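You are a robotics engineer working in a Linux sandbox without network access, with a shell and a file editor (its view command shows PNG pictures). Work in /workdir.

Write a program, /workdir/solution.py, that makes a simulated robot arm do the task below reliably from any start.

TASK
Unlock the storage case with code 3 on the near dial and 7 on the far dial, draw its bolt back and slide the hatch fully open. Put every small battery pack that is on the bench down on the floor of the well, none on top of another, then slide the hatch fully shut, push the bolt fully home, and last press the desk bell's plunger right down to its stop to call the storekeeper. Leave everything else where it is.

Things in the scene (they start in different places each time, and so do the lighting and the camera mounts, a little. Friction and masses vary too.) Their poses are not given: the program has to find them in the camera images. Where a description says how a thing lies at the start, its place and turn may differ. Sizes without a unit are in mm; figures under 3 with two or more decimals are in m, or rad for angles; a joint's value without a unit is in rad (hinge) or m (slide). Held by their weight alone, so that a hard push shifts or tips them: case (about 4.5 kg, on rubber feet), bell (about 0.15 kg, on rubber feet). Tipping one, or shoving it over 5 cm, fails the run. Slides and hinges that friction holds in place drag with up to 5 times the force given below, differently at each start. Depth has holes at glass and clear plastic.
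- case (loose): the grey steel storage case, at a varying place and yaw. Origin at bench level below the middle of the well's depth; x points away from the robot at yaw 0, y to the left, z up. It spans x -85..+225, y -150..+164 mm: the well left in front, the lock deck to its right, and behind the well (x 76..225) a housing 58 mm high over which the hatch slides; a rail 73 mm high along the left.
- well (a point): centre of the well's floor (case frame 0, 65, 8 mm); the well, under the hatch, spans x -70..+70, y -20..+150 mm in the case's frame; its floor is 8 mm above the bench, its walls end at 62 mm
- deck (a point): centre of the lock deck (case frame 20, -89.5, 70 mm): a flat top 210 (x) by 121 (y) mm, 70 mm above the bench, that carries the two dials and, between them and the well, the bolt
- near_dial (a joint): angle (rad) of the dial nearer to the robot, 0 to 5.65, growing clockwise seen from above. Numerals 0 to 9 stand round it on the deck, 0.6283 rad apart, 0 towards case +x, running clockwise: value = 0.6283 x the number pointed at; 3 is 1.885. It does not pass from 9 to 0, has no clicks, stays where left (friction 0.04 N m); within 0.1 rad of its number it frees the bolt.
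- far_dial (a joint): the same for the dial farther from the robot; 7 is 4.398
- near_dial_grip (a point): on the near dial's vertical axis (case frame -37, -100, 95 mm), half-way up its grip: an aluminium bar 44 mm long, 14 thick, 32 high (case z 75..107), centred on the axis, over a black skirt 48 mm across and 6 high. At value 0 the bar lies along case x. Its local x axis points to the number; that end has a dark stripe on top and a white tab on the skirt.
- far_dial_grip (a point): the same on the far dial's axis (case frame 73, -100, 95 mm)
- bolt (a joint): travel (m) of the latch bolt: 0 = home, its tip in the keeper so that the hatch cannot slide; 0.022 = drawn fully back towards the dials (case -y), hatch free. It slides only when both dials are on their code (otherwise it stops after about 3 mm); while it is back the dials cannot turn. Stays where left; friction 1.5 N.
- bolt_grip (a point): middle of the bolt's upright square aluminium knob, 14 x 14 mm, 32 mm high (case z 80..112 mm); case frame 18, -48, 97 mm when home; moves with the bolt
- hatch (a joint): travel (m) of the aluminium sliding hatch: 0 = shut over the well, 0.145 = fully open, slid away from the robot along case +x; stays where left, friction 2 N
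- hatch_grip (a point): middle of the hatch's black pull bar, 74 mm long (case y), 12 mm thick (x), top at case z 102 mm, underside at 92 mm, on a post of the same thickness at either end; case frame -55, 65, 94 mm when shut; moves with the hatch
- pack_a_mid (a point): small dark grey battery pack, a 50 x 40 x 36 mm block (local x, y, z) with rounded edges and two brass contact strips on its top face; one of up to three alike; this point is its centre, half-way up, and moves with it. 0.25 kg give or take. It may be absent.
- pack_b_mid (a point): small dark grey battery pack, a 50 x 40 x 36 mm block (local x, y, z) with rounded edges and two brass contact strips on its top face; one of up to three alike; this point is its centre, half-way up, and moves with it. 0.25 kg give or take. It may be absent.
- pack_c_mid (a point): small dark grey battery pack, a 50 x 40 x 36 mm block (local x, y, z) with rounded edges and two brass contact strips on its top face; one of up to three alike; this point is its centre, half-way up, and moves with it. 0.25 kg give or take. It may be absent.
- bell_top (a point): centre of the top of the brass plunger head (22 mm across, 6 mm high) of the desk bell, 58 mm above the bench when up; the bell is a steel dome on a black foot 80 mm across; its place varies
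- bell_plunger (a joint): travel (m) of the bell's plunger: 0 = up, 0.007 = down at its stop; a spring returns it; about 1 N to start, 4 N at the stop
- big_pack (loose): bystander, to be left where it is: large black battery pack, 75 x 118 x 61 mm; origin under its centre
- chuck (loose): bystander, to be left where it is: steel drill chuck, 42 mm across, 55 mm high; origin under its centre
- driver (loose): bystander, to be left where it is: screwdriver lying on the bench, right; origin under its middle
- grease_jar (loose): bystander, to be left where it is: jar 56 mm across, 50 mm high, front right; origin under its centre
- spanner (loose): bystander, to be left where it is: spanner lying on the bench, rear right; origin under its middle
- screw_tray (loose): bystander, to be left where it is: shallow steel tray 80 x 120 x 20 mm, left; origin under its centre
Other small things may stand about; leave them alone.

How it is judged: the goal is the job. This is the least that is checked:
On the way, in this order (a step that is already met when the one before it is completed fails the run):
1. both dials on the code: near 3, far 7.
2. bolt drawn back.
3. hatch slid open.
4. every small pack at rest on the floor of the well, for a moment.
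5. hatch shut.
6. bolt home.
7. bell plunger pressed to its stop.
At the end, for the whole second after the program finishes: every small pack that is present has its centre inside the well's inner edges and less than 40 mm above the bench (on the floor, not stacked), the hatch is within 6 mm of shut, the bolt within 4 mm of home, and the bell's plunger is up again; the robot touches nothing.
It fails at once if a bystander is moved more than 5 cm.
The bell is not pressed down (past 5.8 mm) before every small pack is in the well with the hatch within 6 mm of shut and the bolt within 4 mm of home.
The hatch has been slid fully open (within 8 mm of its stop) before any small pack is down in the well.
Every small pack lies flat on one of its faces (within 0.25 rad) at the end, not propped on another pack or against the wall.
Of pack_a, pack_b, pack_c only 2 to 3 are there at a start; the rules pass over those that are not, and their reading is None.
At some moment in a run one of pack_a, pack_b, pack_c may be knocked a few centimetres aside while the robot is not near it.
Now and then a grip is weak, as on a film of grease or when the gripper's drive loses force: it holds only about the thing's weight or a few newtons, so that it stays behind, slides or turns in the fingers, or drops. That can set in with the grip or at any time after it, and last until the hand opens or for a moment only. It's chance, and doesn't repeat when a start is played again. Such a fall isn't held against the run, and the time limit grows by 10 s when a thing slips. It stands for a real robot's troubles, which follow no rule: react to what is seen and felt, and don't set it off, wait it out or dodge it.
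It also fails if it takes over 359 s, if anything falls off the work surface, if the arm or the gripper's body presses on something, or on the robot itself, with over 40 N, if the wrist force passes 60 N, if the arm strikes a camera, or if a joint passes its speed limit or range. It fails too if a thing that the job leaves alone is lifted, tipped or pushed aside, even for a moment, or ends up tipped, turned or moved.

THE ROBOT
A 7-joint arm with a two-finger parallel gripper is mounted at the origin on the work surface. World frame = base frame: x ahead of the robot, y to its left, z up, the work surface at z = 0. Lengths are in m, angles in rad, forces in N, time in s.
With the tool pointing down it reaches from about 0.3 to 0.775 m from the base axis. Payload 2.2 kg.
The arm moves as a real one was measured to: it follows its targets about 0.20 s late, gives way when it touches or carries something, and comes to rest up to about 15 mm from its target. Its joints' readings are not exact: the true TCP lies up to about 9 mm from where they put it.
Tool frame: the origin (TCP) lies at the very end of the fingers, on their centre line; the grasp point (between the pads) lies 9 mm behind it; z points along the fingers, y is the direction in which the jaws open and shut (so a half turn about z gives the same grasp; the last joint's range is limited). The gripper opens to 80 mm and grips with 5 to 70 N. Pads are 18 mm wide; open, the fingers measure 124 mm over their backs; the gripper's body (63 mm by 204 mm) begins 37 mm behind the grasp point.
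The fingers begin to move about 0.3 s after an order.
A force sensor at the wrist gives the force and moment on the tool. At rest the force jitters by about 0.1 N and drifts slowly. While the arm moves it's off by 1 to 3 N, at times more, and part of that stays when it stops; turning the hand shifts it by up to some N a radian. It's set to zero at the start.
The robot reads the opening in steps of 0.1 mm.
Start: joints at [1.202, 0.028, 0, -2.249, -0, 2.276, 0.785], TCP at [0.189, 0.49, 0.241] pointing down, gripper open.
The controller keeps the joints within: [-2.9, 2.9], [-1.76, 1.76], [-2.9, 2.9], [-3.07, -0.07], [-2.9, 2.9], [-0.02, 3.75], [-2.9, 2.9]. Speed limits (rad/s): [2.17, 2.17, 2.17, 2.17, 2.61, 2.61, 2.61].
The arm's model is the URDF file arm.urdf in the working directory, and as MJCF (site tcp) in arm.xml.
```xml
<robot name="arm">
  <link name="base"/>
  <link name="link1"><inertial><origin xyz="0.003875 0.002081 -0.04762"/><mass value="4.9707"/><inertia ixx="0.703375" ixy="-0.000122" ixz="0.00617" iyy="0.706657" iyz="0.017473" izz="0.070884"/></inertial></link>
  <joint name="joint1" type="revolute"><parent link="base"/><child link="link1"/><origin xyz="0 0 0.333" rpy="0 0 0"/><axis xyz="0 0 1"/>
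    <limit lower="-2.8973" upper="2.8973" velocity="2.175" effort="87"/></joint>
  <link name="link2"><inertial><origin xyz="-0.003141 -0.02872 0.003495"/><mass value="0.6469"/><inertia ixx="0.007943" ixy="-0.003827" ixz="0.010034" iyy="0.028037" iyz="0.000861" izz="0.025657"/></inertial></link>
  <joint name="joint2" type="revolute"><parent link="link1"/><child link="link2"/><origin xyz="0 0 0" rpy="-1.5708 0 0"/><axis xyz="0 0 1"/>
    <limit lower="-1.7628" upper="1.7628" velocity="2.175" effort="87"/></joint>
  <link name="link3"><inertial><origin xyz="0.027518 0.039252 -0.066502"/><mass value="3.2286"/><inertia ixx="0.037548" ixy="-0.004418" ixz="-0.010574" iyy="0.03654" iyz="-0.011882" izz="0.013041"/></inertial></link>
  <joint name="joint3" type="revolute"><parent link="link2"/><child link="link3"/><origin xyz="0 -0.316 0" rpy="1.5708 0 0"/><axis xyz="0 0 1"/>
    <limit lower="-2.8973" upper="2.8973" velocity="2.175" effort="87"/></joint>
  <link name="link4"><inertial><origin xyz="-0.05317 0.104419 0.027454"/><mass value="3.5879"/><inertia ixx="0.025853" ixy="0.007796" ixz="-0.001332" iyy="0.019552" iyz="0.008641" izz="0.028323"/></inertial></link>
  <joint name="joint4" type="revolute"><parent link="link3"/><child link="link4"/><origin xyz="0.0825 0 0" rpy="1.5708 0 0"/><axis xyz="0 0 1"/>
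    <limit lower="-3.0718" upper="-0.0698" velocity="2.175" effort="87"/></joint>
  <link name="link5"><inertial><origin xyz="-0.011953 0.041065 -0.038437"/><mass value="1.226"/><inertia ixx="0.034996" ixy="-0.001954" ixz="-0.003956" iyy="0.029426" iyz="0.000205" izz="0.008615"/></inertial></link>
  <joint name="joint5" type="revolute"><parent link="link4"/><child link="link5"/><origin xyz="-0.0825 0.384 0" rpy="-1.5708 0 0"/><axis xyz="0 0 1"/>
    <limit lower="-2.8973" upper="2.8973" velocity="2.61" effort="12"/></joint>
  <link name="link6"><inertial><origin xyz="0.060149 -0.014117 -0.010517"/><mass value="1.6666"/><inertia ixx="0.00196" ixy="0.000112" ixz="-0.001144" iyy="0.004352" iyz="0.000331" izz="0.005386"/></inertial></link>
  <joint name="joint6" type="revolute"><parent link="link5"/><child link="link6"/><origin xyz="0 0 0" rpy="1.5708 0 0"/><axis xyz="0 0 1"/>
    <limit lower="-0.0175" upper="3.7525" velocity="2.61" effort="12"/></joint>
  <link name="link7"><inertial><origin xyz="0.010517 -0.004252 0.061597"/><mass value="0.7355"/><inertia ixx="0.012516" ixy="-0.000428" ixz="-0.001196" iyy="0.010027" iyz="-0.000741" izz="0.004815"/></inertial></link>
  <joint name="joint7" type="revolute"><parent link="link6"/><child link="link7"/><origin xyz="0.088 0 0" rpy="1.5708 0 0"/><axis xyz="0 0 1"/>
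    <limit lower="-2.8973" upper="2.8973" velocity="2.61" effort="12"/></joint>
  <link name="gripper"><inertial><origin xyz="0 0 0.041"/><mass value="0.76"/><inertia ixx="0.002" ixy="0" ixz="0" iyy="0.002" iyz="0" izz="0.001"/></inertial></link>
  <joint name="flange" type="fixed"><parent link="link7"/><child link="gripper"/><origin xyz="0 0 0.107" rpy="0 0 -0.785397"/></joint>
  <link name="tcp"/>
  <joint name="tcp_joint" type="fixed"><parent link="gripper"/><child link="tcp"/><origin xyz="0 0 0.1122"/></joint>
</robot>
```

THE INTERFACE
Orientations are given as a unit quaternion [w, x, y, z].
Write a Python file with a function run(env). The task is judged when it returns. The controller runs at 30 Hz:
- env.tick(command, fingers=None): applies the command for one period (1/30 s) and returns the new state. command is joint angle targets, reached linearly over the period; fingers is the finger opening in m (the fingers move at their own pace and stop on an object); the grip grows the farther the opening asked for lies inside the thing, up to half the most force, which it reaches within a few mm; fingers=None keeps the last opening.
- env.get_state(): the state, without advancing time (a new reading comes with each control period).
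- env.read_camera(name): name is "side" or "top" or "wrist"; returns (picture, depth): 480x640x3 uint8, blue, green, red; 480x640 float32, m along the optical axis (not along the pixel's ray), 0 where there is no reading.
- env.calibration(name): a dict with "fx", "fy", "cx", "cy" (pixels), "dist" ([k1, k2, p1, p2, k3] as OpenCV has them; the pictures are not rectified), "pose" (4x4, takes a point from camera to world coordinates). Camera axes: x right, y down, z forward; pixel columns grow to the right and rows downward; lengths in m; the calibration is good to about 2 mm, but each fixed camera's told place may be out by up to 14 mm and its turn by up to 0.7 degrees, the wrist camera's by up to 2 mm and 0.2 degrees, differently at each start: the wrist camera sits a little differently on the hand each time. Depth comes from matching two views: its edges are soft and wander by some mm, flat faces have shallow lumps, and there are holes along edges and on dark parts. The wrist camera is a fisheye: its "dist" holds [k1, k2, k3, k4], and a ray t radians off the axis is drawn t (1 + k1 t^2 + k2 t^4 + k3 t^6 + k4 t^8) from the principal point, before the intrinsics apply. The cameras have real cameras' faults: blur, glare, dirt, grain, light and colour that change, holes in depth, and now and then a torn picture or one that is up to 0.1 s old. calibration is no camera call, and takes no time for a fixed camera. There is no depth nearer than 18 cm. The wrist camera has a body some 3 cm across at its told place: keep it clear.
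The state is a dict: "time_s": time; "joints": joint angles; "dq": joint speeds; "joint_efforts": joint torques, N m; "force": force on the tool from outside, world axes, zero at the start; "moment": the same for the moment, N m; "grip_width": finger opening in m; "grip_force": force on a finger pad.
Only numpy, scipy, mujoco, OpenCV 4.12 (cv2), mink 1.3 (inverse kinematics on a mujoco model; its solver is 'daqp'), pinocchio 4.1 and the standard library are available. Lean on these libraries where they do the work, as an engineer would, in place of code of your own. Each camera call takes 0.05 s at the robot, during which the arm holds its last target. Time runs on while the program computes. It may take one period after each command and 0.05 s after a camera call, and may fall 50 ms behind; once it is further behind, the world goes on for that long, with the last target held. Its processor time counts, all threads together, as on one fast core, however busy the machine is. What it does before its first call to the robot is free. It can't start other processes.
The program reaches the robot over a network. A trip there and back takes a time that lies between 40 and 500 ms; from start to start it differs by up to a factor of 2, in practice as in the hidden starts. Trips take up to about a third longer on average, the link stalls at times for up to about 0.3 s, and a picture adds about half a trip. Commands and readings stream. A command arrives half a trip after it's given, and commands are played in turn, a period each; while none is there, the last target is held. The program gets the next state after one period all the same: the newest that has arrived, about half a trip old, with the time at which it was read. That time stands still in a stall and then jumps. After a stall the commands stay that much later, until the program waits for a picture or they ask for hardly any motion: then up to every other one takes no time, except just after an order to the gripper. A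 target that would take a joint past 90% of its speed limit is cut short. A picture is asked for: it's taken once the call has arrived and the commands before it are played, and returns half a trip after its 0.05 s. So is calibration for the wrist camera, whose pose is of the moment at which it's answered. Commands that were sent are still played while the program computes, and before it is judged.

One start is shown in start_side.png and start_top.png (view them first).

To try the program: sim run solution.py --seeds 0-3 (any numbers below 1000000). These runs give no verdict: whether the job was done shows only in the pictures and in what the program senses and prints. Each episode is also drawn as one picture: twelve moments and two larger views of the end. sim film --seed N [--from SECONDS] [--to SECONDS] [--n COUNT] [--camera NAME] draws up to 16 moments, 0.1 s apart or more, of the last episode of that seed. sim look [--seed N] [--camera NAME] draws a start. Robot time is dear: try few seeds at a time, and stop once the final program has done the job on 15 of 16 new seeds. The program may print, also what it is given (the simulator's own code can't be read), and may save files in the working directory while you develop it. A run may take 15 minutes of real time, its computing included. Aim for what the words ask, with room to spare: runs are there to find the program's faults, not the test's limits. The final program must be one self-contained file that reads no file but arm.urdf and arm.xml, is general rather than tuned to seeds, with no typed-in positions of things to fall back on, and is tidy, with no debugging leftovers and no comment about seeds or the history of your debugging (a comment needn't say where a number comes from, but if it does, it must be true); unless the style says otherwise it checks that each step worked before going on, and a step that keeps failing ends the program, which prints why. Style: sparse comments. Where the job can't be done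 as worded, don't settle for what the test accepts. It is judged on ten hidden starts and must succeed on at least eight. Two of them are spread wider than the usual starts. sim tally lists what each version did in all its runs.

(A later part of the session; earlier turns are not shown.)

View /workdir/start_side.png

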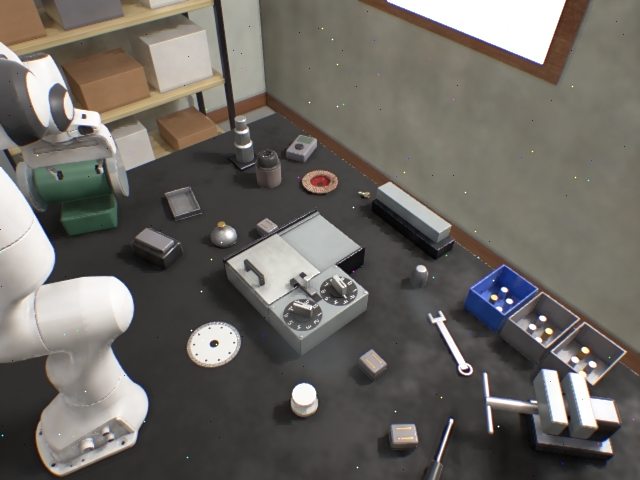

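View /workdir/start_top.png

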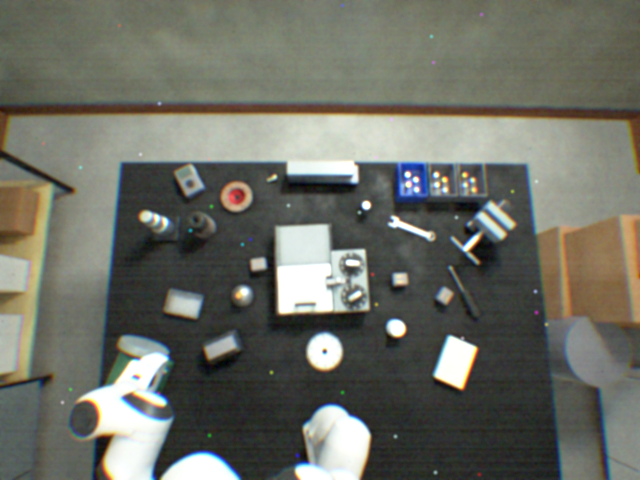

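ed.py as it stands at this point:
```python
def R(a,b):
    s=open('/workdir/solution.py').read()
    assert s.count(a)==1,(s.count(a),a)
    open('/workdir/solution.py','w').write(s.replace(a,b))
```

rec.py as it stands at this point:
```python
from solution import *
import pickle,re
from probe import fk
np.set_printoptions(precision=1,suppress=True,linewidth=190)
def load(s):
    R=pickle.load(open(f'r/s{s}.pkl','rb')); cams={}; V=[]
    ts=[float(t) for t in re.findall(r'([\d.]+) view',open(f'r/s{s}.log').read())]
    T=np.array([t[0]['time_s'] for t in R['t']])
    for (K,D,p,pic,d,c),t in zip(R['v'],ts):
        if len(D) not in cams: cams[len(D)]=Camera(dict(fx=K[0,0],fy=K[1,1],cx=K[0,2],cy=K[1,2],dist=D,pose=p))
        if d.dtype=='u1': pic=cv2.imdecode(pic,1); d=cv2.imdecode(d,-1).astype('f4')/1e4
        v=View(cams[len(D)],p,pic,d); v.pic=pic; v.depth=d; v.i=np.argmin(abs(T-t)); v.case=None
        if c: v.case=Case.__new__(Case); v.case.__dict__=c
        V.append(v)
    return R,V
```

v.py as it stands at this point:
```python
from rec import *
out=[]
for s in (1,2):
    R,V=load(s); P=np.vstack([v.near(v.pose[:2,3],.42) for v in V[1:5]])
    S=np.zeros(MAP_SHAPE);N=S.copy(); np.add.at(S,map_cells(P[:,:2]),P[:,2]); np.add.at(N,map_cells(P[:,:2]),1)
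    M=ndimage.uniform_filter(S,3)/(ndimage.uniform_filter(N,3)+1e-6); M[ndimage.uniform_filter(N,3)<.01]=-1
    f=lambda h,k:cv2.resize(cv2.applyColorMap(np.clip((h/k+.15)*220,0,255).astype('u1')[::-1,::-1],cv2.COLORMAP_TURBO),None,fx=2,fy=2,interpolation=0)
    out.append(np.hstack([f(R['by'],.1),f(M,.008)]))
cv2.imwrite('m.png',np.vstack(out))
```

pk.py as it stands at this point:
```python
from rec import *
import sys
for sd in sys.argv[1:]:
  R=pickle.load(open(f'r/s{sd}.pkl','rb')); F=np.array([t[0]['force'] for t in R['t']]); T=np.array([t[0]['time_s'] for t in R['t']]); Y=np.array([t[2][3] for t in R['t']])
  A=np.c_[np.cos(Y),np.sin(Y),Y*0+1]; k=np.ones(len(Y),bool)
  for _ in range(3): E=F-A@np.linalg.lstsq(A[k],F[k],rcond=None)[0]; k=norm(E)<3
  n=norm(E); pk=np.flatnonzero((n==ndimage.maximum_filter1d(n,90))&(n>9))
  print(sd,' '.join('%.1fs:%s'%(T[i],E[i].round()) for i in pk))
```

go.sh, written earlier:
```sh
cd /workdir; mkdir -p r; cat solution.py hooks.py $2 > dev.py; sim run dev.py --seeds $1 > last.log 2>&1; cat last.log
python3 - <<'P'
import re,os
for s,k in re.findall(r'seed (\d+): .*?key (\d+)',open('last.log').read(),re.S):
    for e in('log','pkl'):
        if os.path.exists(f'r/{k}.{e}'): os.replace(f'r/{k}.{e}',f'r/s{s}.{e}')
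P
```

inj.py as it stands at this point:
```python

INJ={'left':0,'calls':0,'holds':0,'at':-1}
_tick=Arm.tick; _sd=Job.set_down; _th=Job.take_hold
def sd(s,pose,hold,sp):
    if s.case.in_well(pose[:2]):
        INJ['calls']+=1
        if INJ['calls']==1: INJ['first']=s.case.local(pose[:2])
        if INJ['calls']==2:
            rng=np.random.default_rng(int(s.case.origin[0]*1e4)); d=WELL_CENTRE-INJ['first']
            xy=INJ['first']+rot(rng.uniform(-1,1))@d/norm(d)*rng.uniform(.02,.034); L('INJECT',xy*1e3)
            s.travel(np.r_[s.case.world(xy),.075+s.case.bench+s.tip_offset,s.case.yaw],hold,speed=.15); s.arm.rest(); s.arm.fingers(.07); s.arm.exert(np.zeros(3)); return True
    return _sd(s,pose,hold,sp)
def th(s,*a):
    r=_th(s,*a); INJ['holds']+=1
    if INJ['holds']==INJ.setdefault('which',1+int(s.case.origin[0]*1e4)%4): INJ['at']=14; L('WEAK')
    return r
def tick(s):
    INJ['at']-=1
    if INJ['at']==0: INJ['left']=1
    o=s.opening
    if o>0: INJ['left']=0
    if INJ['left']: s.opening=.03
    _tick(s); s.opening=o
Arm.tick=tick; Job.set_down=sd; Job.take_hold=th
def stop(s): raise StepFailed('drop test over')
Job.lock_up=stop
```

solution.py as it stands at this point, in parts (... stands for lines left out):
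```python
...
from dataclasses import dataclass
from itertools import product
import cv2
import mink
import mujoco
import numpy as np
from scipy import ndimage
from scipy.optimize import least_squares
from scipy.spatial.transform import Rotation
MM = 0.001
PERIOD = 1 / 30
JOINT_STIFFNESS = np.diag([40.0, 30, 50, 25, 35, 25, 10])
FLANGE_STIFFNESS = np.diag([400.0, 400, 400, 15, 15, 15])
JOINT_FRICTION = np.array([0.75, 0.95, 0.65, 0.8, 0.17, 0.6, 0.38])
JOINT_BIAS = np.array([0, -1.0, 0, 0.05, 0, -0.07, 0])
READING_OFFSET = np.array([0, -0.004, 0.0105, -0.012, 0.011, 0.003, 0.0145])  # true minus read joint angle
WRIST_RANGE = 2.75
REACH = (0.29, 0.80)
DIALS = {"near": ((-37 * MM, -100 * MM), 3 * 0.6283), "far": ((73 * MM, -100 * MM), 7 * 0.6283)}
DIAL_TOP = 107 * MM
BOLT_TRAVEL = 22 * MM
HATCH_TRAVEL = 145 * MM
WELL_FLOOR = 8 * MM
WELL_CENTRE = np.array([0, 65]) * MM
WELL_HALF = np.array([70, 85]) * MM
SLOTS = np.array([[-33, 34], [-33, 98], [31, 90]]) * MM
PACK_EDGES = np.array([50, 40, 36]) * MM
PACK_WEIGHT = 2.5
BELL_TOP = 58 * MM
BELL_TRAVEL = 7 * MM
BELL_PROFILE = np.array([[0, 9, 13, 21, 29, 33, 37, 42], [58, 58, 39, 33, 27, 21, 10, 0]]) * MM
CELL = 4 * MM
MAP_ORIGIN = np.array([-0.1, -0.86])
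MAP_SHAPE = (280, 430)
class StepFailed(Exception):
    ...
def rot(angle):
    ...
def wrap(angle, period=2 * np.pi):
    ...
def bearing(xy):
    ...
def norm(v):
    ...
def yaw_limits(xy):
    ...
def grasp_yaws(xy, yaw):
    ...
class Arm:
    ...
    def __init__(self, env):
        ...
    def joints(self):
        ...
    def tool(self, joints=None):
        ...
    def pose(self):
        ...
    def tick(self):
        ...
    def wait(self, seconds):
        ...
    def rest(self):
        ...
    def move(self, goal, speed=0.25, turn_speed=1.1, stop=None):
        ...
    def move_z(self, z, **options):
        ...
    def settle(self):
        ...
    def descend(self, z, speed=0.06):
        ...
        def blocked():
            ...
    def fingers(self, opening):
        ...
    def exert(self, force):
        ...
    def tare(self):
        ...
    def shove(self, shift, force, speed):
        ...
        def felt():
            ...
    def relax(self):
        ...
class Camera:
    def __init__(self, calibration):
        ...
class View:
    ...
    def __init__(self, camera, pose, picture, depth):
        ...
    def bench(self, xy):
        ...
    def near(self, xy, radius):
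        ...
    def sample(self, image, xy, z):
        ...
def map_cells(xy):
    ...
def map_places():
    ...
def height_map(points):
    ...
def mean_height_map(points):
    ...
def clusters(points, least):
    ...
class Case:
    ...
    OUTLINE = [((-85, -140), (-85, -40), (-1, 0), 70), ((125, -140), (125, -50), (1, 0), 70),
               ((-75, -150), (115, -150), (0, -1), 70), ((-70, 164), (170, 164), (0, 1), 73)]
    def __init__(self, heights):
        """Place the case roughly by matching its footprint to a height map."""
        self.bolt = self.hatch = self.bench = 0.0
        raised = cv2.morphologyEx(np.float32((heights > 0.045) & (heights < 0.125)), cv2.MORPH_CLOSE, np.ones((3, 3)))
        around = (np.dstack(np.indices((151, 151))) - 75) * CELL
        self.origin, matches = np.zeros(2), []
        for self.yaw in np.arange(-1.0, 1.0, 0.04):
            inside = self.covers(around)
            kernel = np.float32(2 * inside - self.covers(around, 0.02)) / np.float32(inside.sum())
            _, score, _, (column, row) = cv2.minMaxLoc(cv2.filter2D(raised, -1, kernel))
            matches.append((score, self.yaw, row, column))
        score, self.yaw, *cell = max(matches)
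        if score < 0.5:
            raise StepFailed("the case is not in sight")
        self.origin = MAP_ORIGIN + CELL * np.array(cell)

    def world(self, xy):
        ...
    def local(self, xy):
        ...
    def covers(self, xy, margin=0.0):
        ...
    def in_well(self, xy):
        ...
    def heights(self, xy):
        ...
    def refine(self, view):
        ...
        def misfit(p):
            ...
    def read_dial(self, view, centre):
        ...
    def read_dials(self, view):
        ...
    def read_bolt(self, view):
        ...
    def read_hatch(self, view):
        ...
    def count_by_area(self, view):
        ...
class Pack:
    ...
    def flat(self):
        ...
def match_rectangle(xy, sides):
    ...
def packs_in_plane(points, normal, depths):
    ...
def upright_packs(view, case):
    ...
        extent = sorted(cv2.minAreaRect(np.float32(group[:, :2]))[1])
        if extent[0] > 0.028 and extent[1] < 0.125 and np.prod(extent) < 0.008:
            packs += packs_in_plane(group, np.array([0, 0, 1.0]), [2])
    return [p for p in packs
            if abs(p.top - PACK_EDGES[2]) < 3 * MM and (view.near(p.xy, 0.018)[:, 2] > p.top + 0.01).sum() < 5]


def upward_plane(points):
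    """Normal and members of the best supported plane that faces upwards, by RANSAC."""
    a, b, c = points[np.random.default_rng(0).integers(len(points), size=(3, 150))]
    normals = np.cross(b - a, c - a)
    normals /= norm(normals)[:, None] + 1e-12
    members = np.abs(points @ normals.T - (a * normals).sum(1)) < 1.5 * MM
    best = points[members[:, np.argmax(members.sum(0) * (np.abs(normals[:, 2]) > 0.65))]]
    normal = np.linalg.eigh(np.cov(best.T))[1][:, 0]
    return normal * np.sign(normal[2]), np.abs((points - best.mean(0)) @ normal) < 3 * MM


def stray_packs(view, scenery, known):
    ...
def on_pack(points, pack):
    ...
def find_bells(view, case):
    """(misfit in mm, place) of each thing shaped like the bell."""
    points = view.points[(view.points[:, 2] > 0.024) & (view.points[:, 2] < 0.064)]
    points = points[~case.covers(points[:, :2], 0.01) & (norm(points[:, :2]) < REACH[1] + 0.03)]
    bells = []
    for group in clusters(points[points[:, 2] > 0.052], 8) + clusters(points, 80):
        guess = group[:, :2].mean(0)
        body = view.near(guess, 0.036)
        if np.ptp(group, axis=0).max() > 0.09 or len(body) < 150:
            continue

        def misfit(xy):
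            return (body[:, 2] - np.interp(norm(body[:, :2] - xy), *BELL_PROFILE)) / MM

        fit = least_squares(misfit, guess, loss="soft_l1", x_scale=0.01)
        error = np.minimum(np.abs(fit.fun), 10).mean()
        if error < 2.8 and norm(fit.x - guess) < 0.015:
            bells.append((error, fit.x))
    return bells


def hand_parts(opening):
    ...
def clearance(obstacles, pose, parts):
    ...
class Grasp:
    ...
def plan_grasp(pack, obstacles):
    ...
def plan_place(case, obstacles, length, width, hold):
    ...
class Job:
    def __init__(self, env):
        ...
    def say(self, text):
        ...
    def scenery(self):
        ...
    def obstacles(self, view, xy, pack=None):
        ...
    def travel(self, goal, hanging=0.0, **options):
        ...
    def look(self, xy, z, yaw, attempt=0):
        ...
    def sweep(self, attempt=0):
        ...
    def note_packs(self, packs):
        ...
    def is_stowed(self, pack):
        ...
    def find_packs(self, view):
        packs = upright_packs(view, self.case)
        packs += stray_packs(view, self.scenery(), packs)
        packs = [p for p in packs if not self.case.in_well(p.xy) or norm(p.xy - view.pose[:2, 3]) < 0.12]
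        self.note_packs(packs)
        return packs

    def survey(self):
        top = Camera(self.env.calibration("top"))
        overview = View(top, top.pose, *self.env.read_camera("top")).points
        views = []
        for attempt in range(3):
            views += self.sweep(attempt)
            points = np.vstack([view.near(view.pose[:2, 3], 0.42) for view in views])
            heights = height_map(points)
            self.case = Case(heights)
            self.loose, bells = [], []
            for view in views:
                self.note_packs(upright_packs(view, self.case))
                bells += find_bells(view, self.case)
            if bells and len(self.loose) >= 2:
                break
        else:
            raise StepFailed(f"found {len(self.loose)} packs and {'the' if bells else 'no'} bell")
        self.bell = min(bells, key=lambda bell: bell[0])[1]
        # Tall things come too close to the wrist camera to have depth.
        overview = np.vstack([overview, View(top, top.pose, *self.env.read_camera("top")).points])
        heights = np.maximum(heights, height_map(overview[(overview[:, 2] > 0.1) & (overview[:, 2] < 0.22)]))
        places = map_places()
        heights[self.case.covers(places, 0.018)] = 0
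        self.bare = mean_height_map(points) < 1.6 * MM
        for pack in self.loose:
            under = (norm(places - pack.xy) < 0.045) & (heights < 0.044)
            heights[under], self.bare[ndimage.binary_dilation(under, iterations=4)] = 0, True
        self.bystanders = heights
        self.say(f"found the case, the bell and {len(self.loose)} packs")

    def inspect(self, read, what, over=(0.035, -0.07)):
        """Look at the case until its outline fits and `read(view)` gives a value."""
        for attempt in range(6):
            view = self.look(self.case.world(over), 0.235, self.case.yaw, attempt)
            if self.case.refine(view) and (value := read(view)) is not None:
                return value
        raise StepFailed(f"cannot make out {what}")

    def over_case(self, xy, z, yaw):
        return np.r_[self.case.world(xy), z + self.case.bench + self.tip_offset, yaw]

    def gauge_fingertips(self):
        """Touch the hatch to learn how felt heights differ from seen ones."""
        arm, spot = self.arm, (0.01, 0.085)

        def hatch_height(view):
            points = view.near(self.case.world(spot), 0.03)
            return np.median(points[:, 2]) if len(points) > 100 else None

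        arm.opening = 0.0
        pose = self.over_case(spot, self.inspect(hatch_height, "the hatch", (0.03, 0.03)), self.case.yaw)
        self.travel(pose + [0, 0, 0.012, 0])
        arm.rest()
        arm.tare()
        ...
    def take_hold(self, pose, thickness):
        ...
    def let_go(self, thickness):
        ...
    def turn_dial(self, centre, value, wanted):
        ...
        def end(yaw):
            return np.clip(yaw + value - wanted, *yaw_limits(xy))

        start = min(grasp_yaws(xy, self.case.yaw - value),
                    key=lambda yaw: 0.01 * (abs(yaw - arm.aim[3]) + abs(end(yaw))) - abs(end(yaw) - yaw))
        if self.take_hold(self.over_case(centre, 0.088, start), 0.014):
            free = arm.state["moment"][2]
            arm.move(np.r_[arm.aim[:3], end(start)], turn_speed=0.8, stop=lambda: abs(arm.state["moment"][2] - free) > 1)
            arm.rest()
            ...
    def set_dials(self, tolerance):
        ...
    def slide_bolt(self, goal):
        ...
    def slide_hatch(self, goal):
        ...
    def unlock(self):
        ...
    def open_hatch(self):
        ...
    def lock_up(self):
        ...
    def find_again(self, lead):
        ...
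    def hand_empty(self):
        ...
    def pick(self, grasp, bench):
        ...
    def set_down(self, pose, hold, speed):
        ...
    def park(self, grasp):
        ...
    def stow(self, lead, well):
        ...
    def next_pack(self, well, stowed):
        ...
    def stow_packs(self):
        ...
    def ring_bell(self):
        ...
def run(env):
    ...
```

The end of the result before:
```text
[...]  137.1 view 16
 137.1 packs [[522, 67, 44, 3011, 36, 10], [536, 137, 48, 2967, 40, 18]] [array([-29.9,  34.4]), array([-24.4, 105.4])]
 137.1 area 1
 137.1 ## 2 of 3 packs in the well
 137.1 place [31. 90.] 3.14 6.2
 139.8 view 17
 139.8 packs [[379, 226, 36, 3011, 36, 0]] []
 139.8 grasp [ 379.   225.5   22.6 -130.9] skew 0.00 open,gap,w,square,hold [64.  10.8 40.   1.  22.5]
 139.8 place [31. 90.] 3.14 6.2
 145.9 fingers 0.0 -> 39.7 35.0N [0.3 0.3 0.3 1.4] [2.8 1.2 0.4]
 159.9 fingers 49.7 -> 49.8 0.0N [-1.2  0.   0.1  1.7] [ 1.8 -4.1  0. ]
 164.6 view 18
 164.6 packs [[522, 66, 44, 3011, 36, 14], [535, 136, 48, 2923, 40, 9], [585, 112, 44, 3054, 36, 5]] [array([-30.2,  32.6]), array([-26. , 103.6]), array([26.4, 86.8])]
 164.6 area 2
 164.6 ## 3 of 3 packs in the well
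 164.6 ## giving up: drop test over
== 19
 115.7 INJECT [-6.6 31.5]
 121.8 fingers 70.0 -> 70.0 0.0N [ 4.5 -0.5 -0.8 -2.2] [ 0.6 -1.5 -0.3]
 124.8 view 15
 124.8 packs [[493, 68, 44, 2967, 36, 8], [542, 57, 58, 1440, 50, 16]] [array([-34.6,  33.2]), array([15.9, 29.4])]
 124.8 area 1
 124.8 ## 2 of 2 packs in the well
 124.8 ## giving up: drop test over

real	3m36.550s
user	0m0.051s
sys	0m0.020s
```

```bash
cd /workdir; python3 - <<'E'
from ed import R
R('''def upward_plane(points):''','''def pack_sized_lumps(points, case):
    points = points[(points[:, 2] > 0.022) & (points[:, 2] < 0.2) & ~case.covers(points[:, :2], 0.02)]
    lumps = [group[:, :2].mean(0) for group in clusters(points, 25)
             if np.ptp(group, axis=0).max() < 0.08 and 0.031 < np.percentile(group[:, 2], 80) < 0.044]
    return [xy for xy in lumps if REACH[0] < norm(xy) < REACH[1] and xy[0] > 0.1]


def upward_plane(points):''')
R('''            self.loose, bells = [], []
            for view in views:
                self.note_packs(upright_packs(view, self.case))
                bells += find_bells(view, self.case)
''','''            self.loose, bells = [], []
            for view in views:
                self.note_packs(upright_packs(view, self.case))
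                bells += find_bells(view, self.case)
            explained = [xy for _, xy in bells]
            for lump in pack_sized_lumps(points, self.case) + pack_sized_lumps(overview, self.case):
                if all(norm(lump - xy) > 0.045 for xy in explained + [pack.xy for pack in self.loose]):
                    self.note_packs(upright_packs(self.look(lump, 0.25, bearing(lump)), self.case))
                    explained.append(lump)
''')
R("if error < 2.8 and","if error < 3.3 and")
E
cat > v.py <<'E'
from rec import *
for s in range(4,20):
    R,V=load(s); P=np.vstack([v.near(v.pose[:2,3],.42) for v in V[1:5]]); c=Case(height_map(P))
    K=[p.xy for v in V[1:5] for p in upright_packs(v,c)]; B=[x for v in V[1:5] for e,x in find_bells(v,c)]
    print(s,[[round(norm(np.array(K+B)-l).min()*1e3) for l in pack_sized_lumps(Q,c)] for Q in (P,V[0].points)],np.ptp(B,axis=0)*1e3)
E
python3 v.py
python3 - <<'E'
s=open('/workdir/inj.py').read()
s=s.replace("INJ['calls']==2:","not s.loose and not INJ.get('done'):\n            INJ['done']=1").replace("xy=INJ['first']+rot(rng.uniform(-1,1))@d/norm(d)*rng.uniform(.02,.034)","xy=np.array([rng.uniform(-.045,-.01),rng.choice([.005,.128,.066])])").replace(",.075+s.case",",.097+s.case").replace("s.case.yaw],hold","s.case.yaw+rng.uniform(-.6,.6)],hold").replace("1+int(s.case.origin[0]*1e4)%4","3+int(s.case.origin[0]*1e4)%2").replace("s.opening=.03","s.opening=.06").replace("INJ['at']=14","INJ['at']=2")
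open('/workdir/inj.py','w').write(s)
E
time bash go.sh 20,21,25,33 inj.py; python3 pk.py 20 21 25 33; for s in 20 21 25 33; do echo == $s; sed -n '/INJECT/,$p' r/s$s.log | grep -v -e settle -e ' case ' -e 'descend True'|head -70; done
```

```text
4 [[3, 1, 9, 3], [17, 2, 13, 3]] [1.6 1.1]
5 [[2, 1, 5], [1, 5, 8]] [1.7 2.2]
6 [[1, 1, 7], [4, 1, 7]] [1.5 1.8]
7 [[1, 1, 6, 3], [3, 11, 6, 1]] [1.3 0.2]
8 [[1, 2, 9], [3, 7, 14]] [0.5 0.9]
9 [[2, 6, 2], [12, 13, 15]] [1.  1.1]
10 [[1, 2, 7], [5, 2, 7]] [1.5 1.9]
11 [[1, 2, 10, 1], [14, 14, 16, 17]] [1.1 1.6]
12 [[3, 2, 2, 2], [13, 6, 9, 9]] [1.1 3.6]
13 [[9, 2, 2], [10, 17, 16]] [1.4 0.4]
14 [[3, 7, 2], [12, 10, 18]] [0.7 1.5]
15 [[1, 1, 5, 3], [4, 3, 3, 5]] [2.1 0.1]
16 [[8, 1, 2], [10, 11, 6]] [0.8 0.8]
17 [[2, 5, 2, 3], [20, 24, 17, 15]] [1.9 0.1]
18 [[2, 56, 2, 3, 11], [10, 7, 12, 4]] [0.4 0.3]
19 [[2, 2, 9], [13, 20, 10]] [1.  1.3]
seed 20: ran (170.67 s, 3.52 s of it while the program computed)
  peaks (forces smoothed over 0.04 s; joint_speed as a share of its limit): {'wrist_N': 15.09, 'joint_speed': 0.63}
  printed:
    key 3723380
      10.9 s  found the case, the bell and 3 packs
      22.5 s  dials read near 4.92, far 4.49
      47.9 s  dials read near 3.00, far 6.98
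      60.9 s  bolt at 22.0 mm after 11.1 N
      78.7 s  hatch at 136.3 mm after 9.5 N
      91.7 s  hatch at 144.5 mm after 15.0 N
      93.5 s  0 of 3 packs in the well
     123.6 s  1 of 3 packs in the well
     147.5 s  2 of 3 packs in the well
     168.8 s  3 of 3 packs in the well
     168.8 s  giving up: drop test over
seed 21: ran (261.42 s, 5.42 s of it while the program computed)
  peaks (forces smoothed over 0.04 s; joint_speed as a share of its limit): {'wrist_N': 13.59, 'joint_speed': 0.63}
  printed:
    key 3713528
      11.7 s  found the case, the bell and 3 packs
      25.8 s  dials read near 5.34, far 3.66
      52.3 s  dials read near 3.01, far 6.99
      66.3 s  bolt at 22.0 mm after 2.8 N
      78.6 s  bolt at 22.0 mm after 11.9 N
      96.6 s  hatch at 143.4 mm after 13.2 N
      98.6 s  0 of 3 packs in the well
     112.1 s  setting the pack down for a better grip
     126.8 s  0 of 3 packs in the well
     152.1 s  1 of 3 packs in the well
     181.0 s  2 of 3 packs in the well
     202.2 s  1 of 3 packs in the well
     214.6 s  setting the pack down for a better grip
     230.6 s  2 of 3 packs in the well
     259.4 s  3 of 3 packs in the well
     259.4 s  giving up: drop test over
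seed 25: ran (203.16 s, 4.75 s of it while the program computed)
  peaks (forces smoothed over 0.04 s; joint_speed as a share of its limit): {'wrist_N': 14.19, 'joint_speed': 0.63}
  printed:
    key 3449506
      11.6 s  found the case, the bell and 3 packs
      25.0 s  dials read near 6.35, far 3.77
      54.5 s  dials read near 2.98, far 6.99
      67.7 s  bolt at 22.0 mm after 2.9 N
      80.5 s  bolt at 22.0 mm after 11.3 N
      96.9 s  hatch at 144.0 mm after 14.2 N
      98.8 s  0 of 3 packs in the well
     125.6 s  1 of 3 packs in the well
     154.7 s  2 of 3 packs in the well
     172.9 s  1 of 3 packs in the well
     201.2 s  3 of 3 packs in the well
     201.2 s  giving up: drop test over
seed 33: ran (206.54 s, 3.88 s of it while the program computed)
  peaks (forces smoothed over 0.04 s; joint_speed as a share of its limit): {'wrist_N': 15.18, 'joint_speed': 0.63}
  printed:
    key 3705000
      11.6 s  found the case, the bell and 3 packs
      23.7 s  dials read near 7.59, far 3.38
      52.6 s  dials read near 3.00, far 7.00
      66.4 s  bolt at 14.3 mm after 6.7 N
      79.9 s  bolt at 22.0 mm after 12.0 N
      97.5 s  hatch at 143.3 mm after 14.4 N
      99.4 s  0 of 3 packs in the well
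     115.3 s  the pack did not come along
     119.4 s  0 of 3 packs in the well
     147.1 s  1 of 3 packs in the well
     182.2 s  2 of 3 packs in the well
     204.6 s  3 of 3 packs in the well
     204.6 s  giving up: drop test over
seed 20 drawn, picture: /workdir/pics/film_69_20.png
seed 21 drawn, picture: /workdir/pics/film_69_21.png
seed 25 drawn, picture: /workdir/pics/film_69_25.png
seed 33 drawn, picture: /workdir/pics/film_69_33.png
4 run
20 30.6s:[-9.  4.  9.] 39.4s:[-2.  8.  4.] 41.9s:[-7.  0.  8.] 52.9s:[ -1. -11.   2.] 56.9s:[-0. 11.  0.] 66.3s:[-7.  1. 11.] 68.1s:[-11.  -0.   3.] 73.3s:[-10.   0.  -2.] 74.9s:[-9.  0.  7.] 86.8s:[-15.  -1.  -0.] 143.0s:[-4. -1.  9.]
21 34.9s:[-10.   5.  10.] 43.0s:[-10.   1.  10.] 46.8s:[-8. -0.  8.] 63.0s:[ 6.  6. -5.] 74.2s:[-0. 12.  0.] 84.2s:[-7. -2. 10.] 85.8s:[-11.   2.   2.] 91.9s:[-13.   2.   1.] 120.8s:[-3.  3. 11.] 252.6s:[-3. -1.  9.]
25 32.0s:[-4.  6.  6.] 34.7s:[-6.  2.  7.] 59.8s:[ -1. -11.   2.] 75.9s:[ 1. 12.  0.] 92.2s:[-14.   1.   1.]
33 31.0s:[-14.   2.  14.] 42.9s:[-14.   4.  10.] 46.1s:[-9.  1.  8.] 48.5s:[-9.  1.  7.] 73.5s:[ 2. 16. -0.] 75.6s:[ 1. 12.  0.] 92.5s:[-14.   2.   2.]
== 20
 159.8 INJECT [-35.5 128. ]
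 166.1 fingers 70.0 -> 70.0 0.0N [ 1.7  2.6 -0.4  2.3] [ 5.8 -2.5 -0.3]
 168.8 view 18
 168.8 packs [[458, 13, 45, 0, 36, 11], [474, 77, 48, 349, 40, 22], [526, 70, 44, 1440, 36, 10]] [array([-32.1,  32.5]), array([-16.2,  97. ]), array([36.6, 89.3])]
 168.8 area 2
 168.8 ## 3 of 3 packs in the well
 168.8 ## giving up: drop test over
== 21
 193.8 INJECT [-32.6   5. ]
 199.3 fingers 70.0 -> 70.0 0.0N [ 0.9 -0.8  0.6 -0.5] [-0.5 -2.5  0.2]
 202.2 view 20
 202.2 packs [[464, 53, 77, 3015, 40, 427], [476, 144, 44, 3011, 36, 15]] [array([-33.2,   3.5]), array([-32.4,  95.1])]
 202.2 area 1
 202.2 ## 1 of 3 packs in the well
 204.7 view 21
 204.7 packs [[463, 54, 77, 3009, 40, 410], [475, 144, 44, 3011, 36, 4]] [array([-34.6,   4.2]), array([-33.2,  94.9])]
 204.7 grasp [ 462.5   54.    68.4 1438.1] skew 0.00 open,gap,w,square,hold [74.  19.3 50.   0.  31. ]
 204.7 place [31. 90.] 0.0 11.0
 212.6 fingers 0.0 -> 49.8 35.0N [ 0.2  1.  -0.   4.2] [0.1 0.1 0.5]
 214.6 ## setting the pack down for a better grip
 226.3 fingers 59.8 -> 59.8 0.0N [-0.8  0.6  0.5  0.3] [-0.   0.1  0.4]
 230.6 view 22
 230.6 packs [[470, 82, 44, 3011, 36, 9], [476, 144, 44, 3011, 36, 7]] [array([-30.3,  33.4]), array([-31.6,  95.8])]
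 230.6 area 2
 230.6 ## 2 of 3 packs in the well
 233.6 view 23
 233.6 packs [[456, -211, 36, 3011, 36, 0]] []
 233.6 grasp [  455.9  -210.5    22.5 -1701.7] skew 0.00 open,gap,w,square,hold [74.  50.2 50.   1.  22.5]
 233.6 place [31. 90.] 3.14 10.5
 240.4 fingers 0.0 -> 49.8 35.0N [1.  0.3 0.4 0.9] [-2.4 -1.9  0.1]
 254.2 fingers 59.8 -> 59.8 0.0N [-0.2 -0.6  0.4  1.6] [-2.3 -0.1  0.1]
 259.4 view 24
 259.4 packs [[469, 81, 44, 3011, 36, 4], [476, 144, 44, 3054, 36, 19], [538, 127, 44, 1440, 36, 7]] [array([-31.1,  32.1]), array([-32.5,  94.8]), array([31.2, 85.6])]
 259.4 area 3
 259.4 ## 3 of 3 packs in the well
 259.4 ## giving up: drop test over
== 25
 165.7 INJECT [-20.8  66. ]
 169.9 fingers 70.0 -> 70.0 0.0N [ 2.2 -1.3 -0.2 -0.9] [-0.1  0.3  0.2]
 172.9 view 18
 172.9 packs [[491, 50, 80, 2138, 40, 4]] [array([-17.6,  63.3])]
 172.9 area 1
 172.9 ## 1 of 3 packs in the well
 175.2 view 19
 175.2 packs [[476, 87, 44, 44, 36, 19], [491, 50, 80, 2138, 36, 0]] [array([-33.7,  99.5]), array([-17. ,  63.5])]
 175.2 grasp [  491.1    49.9    66.7 -1003.6] skew 0.00 open,gap,w,square,hold [64.  14.2 40.   1.  22.5]
 175.2 place [31. 90.] 3.14 10.1
 182.2 fingers 0.0 -> 39.7 35.0N [ 0.1  0.2 -0.2  0.2] [-0.1  0.8  0.1]
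 195.9 fingers 49.7 -> 49.8 0.0N [-0.4 -0.2  0.3  0.4] [ 0.7  0.1 -0.2]
 201.2 view 20
 201.2 packs [[474, 22, 44, 3054, 36, 5], [477, 85, 44, 3098, 36, 5], [537, 75, 44, 3054, 36, 4]] [array([-31.5,  35.6]), array([-31.5,  99.1]), array([29.6, 90.7])]
 201.2 area 3
 201.2 ## 3 of 3 packs in the well
 201.2 ## giving up: drop test over
== 33
 195.5 INJECT [-41.2 128. ]
 201.8 fingers 70.0 -> 70.0 0.0N [ 1.3  2.7 -0.7  0.5] [ 1.6 -0.6  0.1]
 204.6 view 20
 204.6 packs [[538, 25, 44, 3098, 36, 17], [557, 83, 44, 1745, 36, 5], [602, 76, 44, 1527, 36, 5]] [array([-30.3,  33.4]), array([-16.2,  93.2]), array([29.2, 89.7])]
 204.6 area 2
 204.6 ## 3 of 3 packs in the well
 204.6 ## giving up: drop test over

real	5m0.442s
user	0m0.064s
sys	0m0.014s
```

```bash
cd /workdir; python3 - <<'E'
from ed import R
s=open('solution.py').read()
a=s.index("    def survey(self)"); b=s.index("    def inspect(")
s=s[:a]+'''    def survey(self):
        top = Camera(self.env.calibration("top"))
        overview = View(top, top.pose, *self.env.read_camera("top")).points
        views, sightings, bells = [], [], []

        def count_packs(view):
            # A pack whose place now shows bare bench has been knocked aside.
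            self.loose = [p for p in self.loose if (view.near(p.xy, 0.008)[:, 2] < 5 * MM).sum() < 8]
            packs = upright_packs(view, self.case)
            self.note_packs(packs)
            sightings.extend(packs)

        for attempt in range(3):
            fresh = self.sweep(attempt)
            views += fresh
            points = np.vstack([view.near(view.pose[:2, 3], 0.42) for view in views])
            self.case = Case(height_map(points))
            for view in fresh:
                count_packs(view)
                bells += find_bells(view, self.case)
            explained = [xy for _, xy in bells]
            for lump in pack_sized_lumps(points, self.case) + pack_sized_lumps(overview, self.case):
                if all(norm(lump - xy) > 0.045 for xy in explained + [pack.xy for pack in self.loose]):
                    view = self.look(lump, 0.25, bearing(lump))
                    count_packs(view)
                    bells += find_bells(view, self.case)
                    explained.append(lump)
            if bells and len(self.loose) >= 2:
                break
        else:
            raise StepFailed(f"found {len(self.loose)} packs and {'the' if bells else 'no'} bell")
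        self.bell = min(bells, key=lambda bell: bell[0])[1]
        overview = np.vstack([overview, View(top, top.pose, *self.env.read_camera("top")).points])
        self.map_bench(points, overview, sightings)
        self.say(f"found the case, the bell and {len(self.loose)} packs")

    def map_bench(self, points, overview, packs):
        # Tall things come too close to the wrist camera to have depth there.
        tall = overview[(overview[:, 2] > 0.1) & (overview[:, 2] < 0.22)]
        heights, places = height_map(np.vstack([points, tall])), map_places()
        heights[self.case.covers(places, 0.018)] = 0
        self.bare = mean_height_map(points) < 1.6 * MM
        for pack in packs:
            under = (norm(places - pack.xy) < 0.04) & (heights < 0.044)
            heights[under] = 0
            self.bare[ndimage.binary_dilation(under, iterations=5)] = True
        self.bystanders = heights

'''+s[b:]
open('solution.py','w').write(s)
R('''        for self.yaw in np.arange(-1.0, 1.0, 0.04):
''','''        for yaw in np.arange(-1.0, 1.0, 0.04):
            self.yaw = yaw
''')
R("matches.append((score, self.yaw,","matches.append((score, yaw,")
R('''            arm.move(np.r_[arm.aim[:3], end(start)], turn_speed=0.8, stop=''','''            arm.move(np.r_[arm.aim[:3], end(start)], turn_speed=0.8,
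                     stop=''')
E
cat > v.py <<'E'
from rec import *
for s in list(range(4,22))+[25,33]:
    R,V=load(s); j=Job.__new__(Job); j.loose=[]; j.say=lambda t:print(s,t,end=' '); j.sweep=lambda a:V[1:5]; j.look=lambda *a:(print('extra',end=' '),V[4])[1]
    c=V[0].camera
    class E:
        calibration=lambda n:dict(fx=c.matrix[0,0],fy=c.matrix[1,1],cx=c.matrix[0,2],cy=c.matrix[1,2],dist=c.dist,pose=V[0].pose); read_camera=lambda n:(V[0].pic,V[0].depth)
    j.env=E; j.survey(); print([round(norm(map_places()[j.bystanders>.01]-p.xy).min()*1e3) for p in j.loose])
E
python3 v.py
```

```text
4 found the case, the bell and 3 packs [193, 150, 90]
5 found the case, the bell and 2 packs [62, 64]
6 found the case, the bell and 2 packs [92, 112]
7 found the case, the bell and 3 packs [65, 183, 78]
8 found the case, the bell and 2 packs [109, 93]
9 found the case, the bell and 2 packs [115, 64]
10 found the case, the bell and 2 packs [56, 144]
11 found the case, the bell and 3 packs [72, 154, 63]
12 found the case, the bell and 3 packs [99, 64, 127]
13 found the case, the bell and 2 packs [111, 168]
14 found the case, the bell and 2 packs [95, 155]
15 found the case, the bell and 3 packs [56, 63, 102]
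16 found the case, the bell and 2 packs [126, 128]
17 found the case, the bell and 3 packs [101, 175, 64]
extra extra 18 found the case, the bell and 2 packs [99, 98]
19 found the case, the bell and 2 packs [86, 180]
20 found the case, the bell and 3 packs [181, 74, 121]
21 found the case, the bell and 3 packs [94, 67, 158]
25 found the case, the bell and 3 packs [81, 61, 131]
33 found the case, the bell and 3 packs [71, 73, 123]
```

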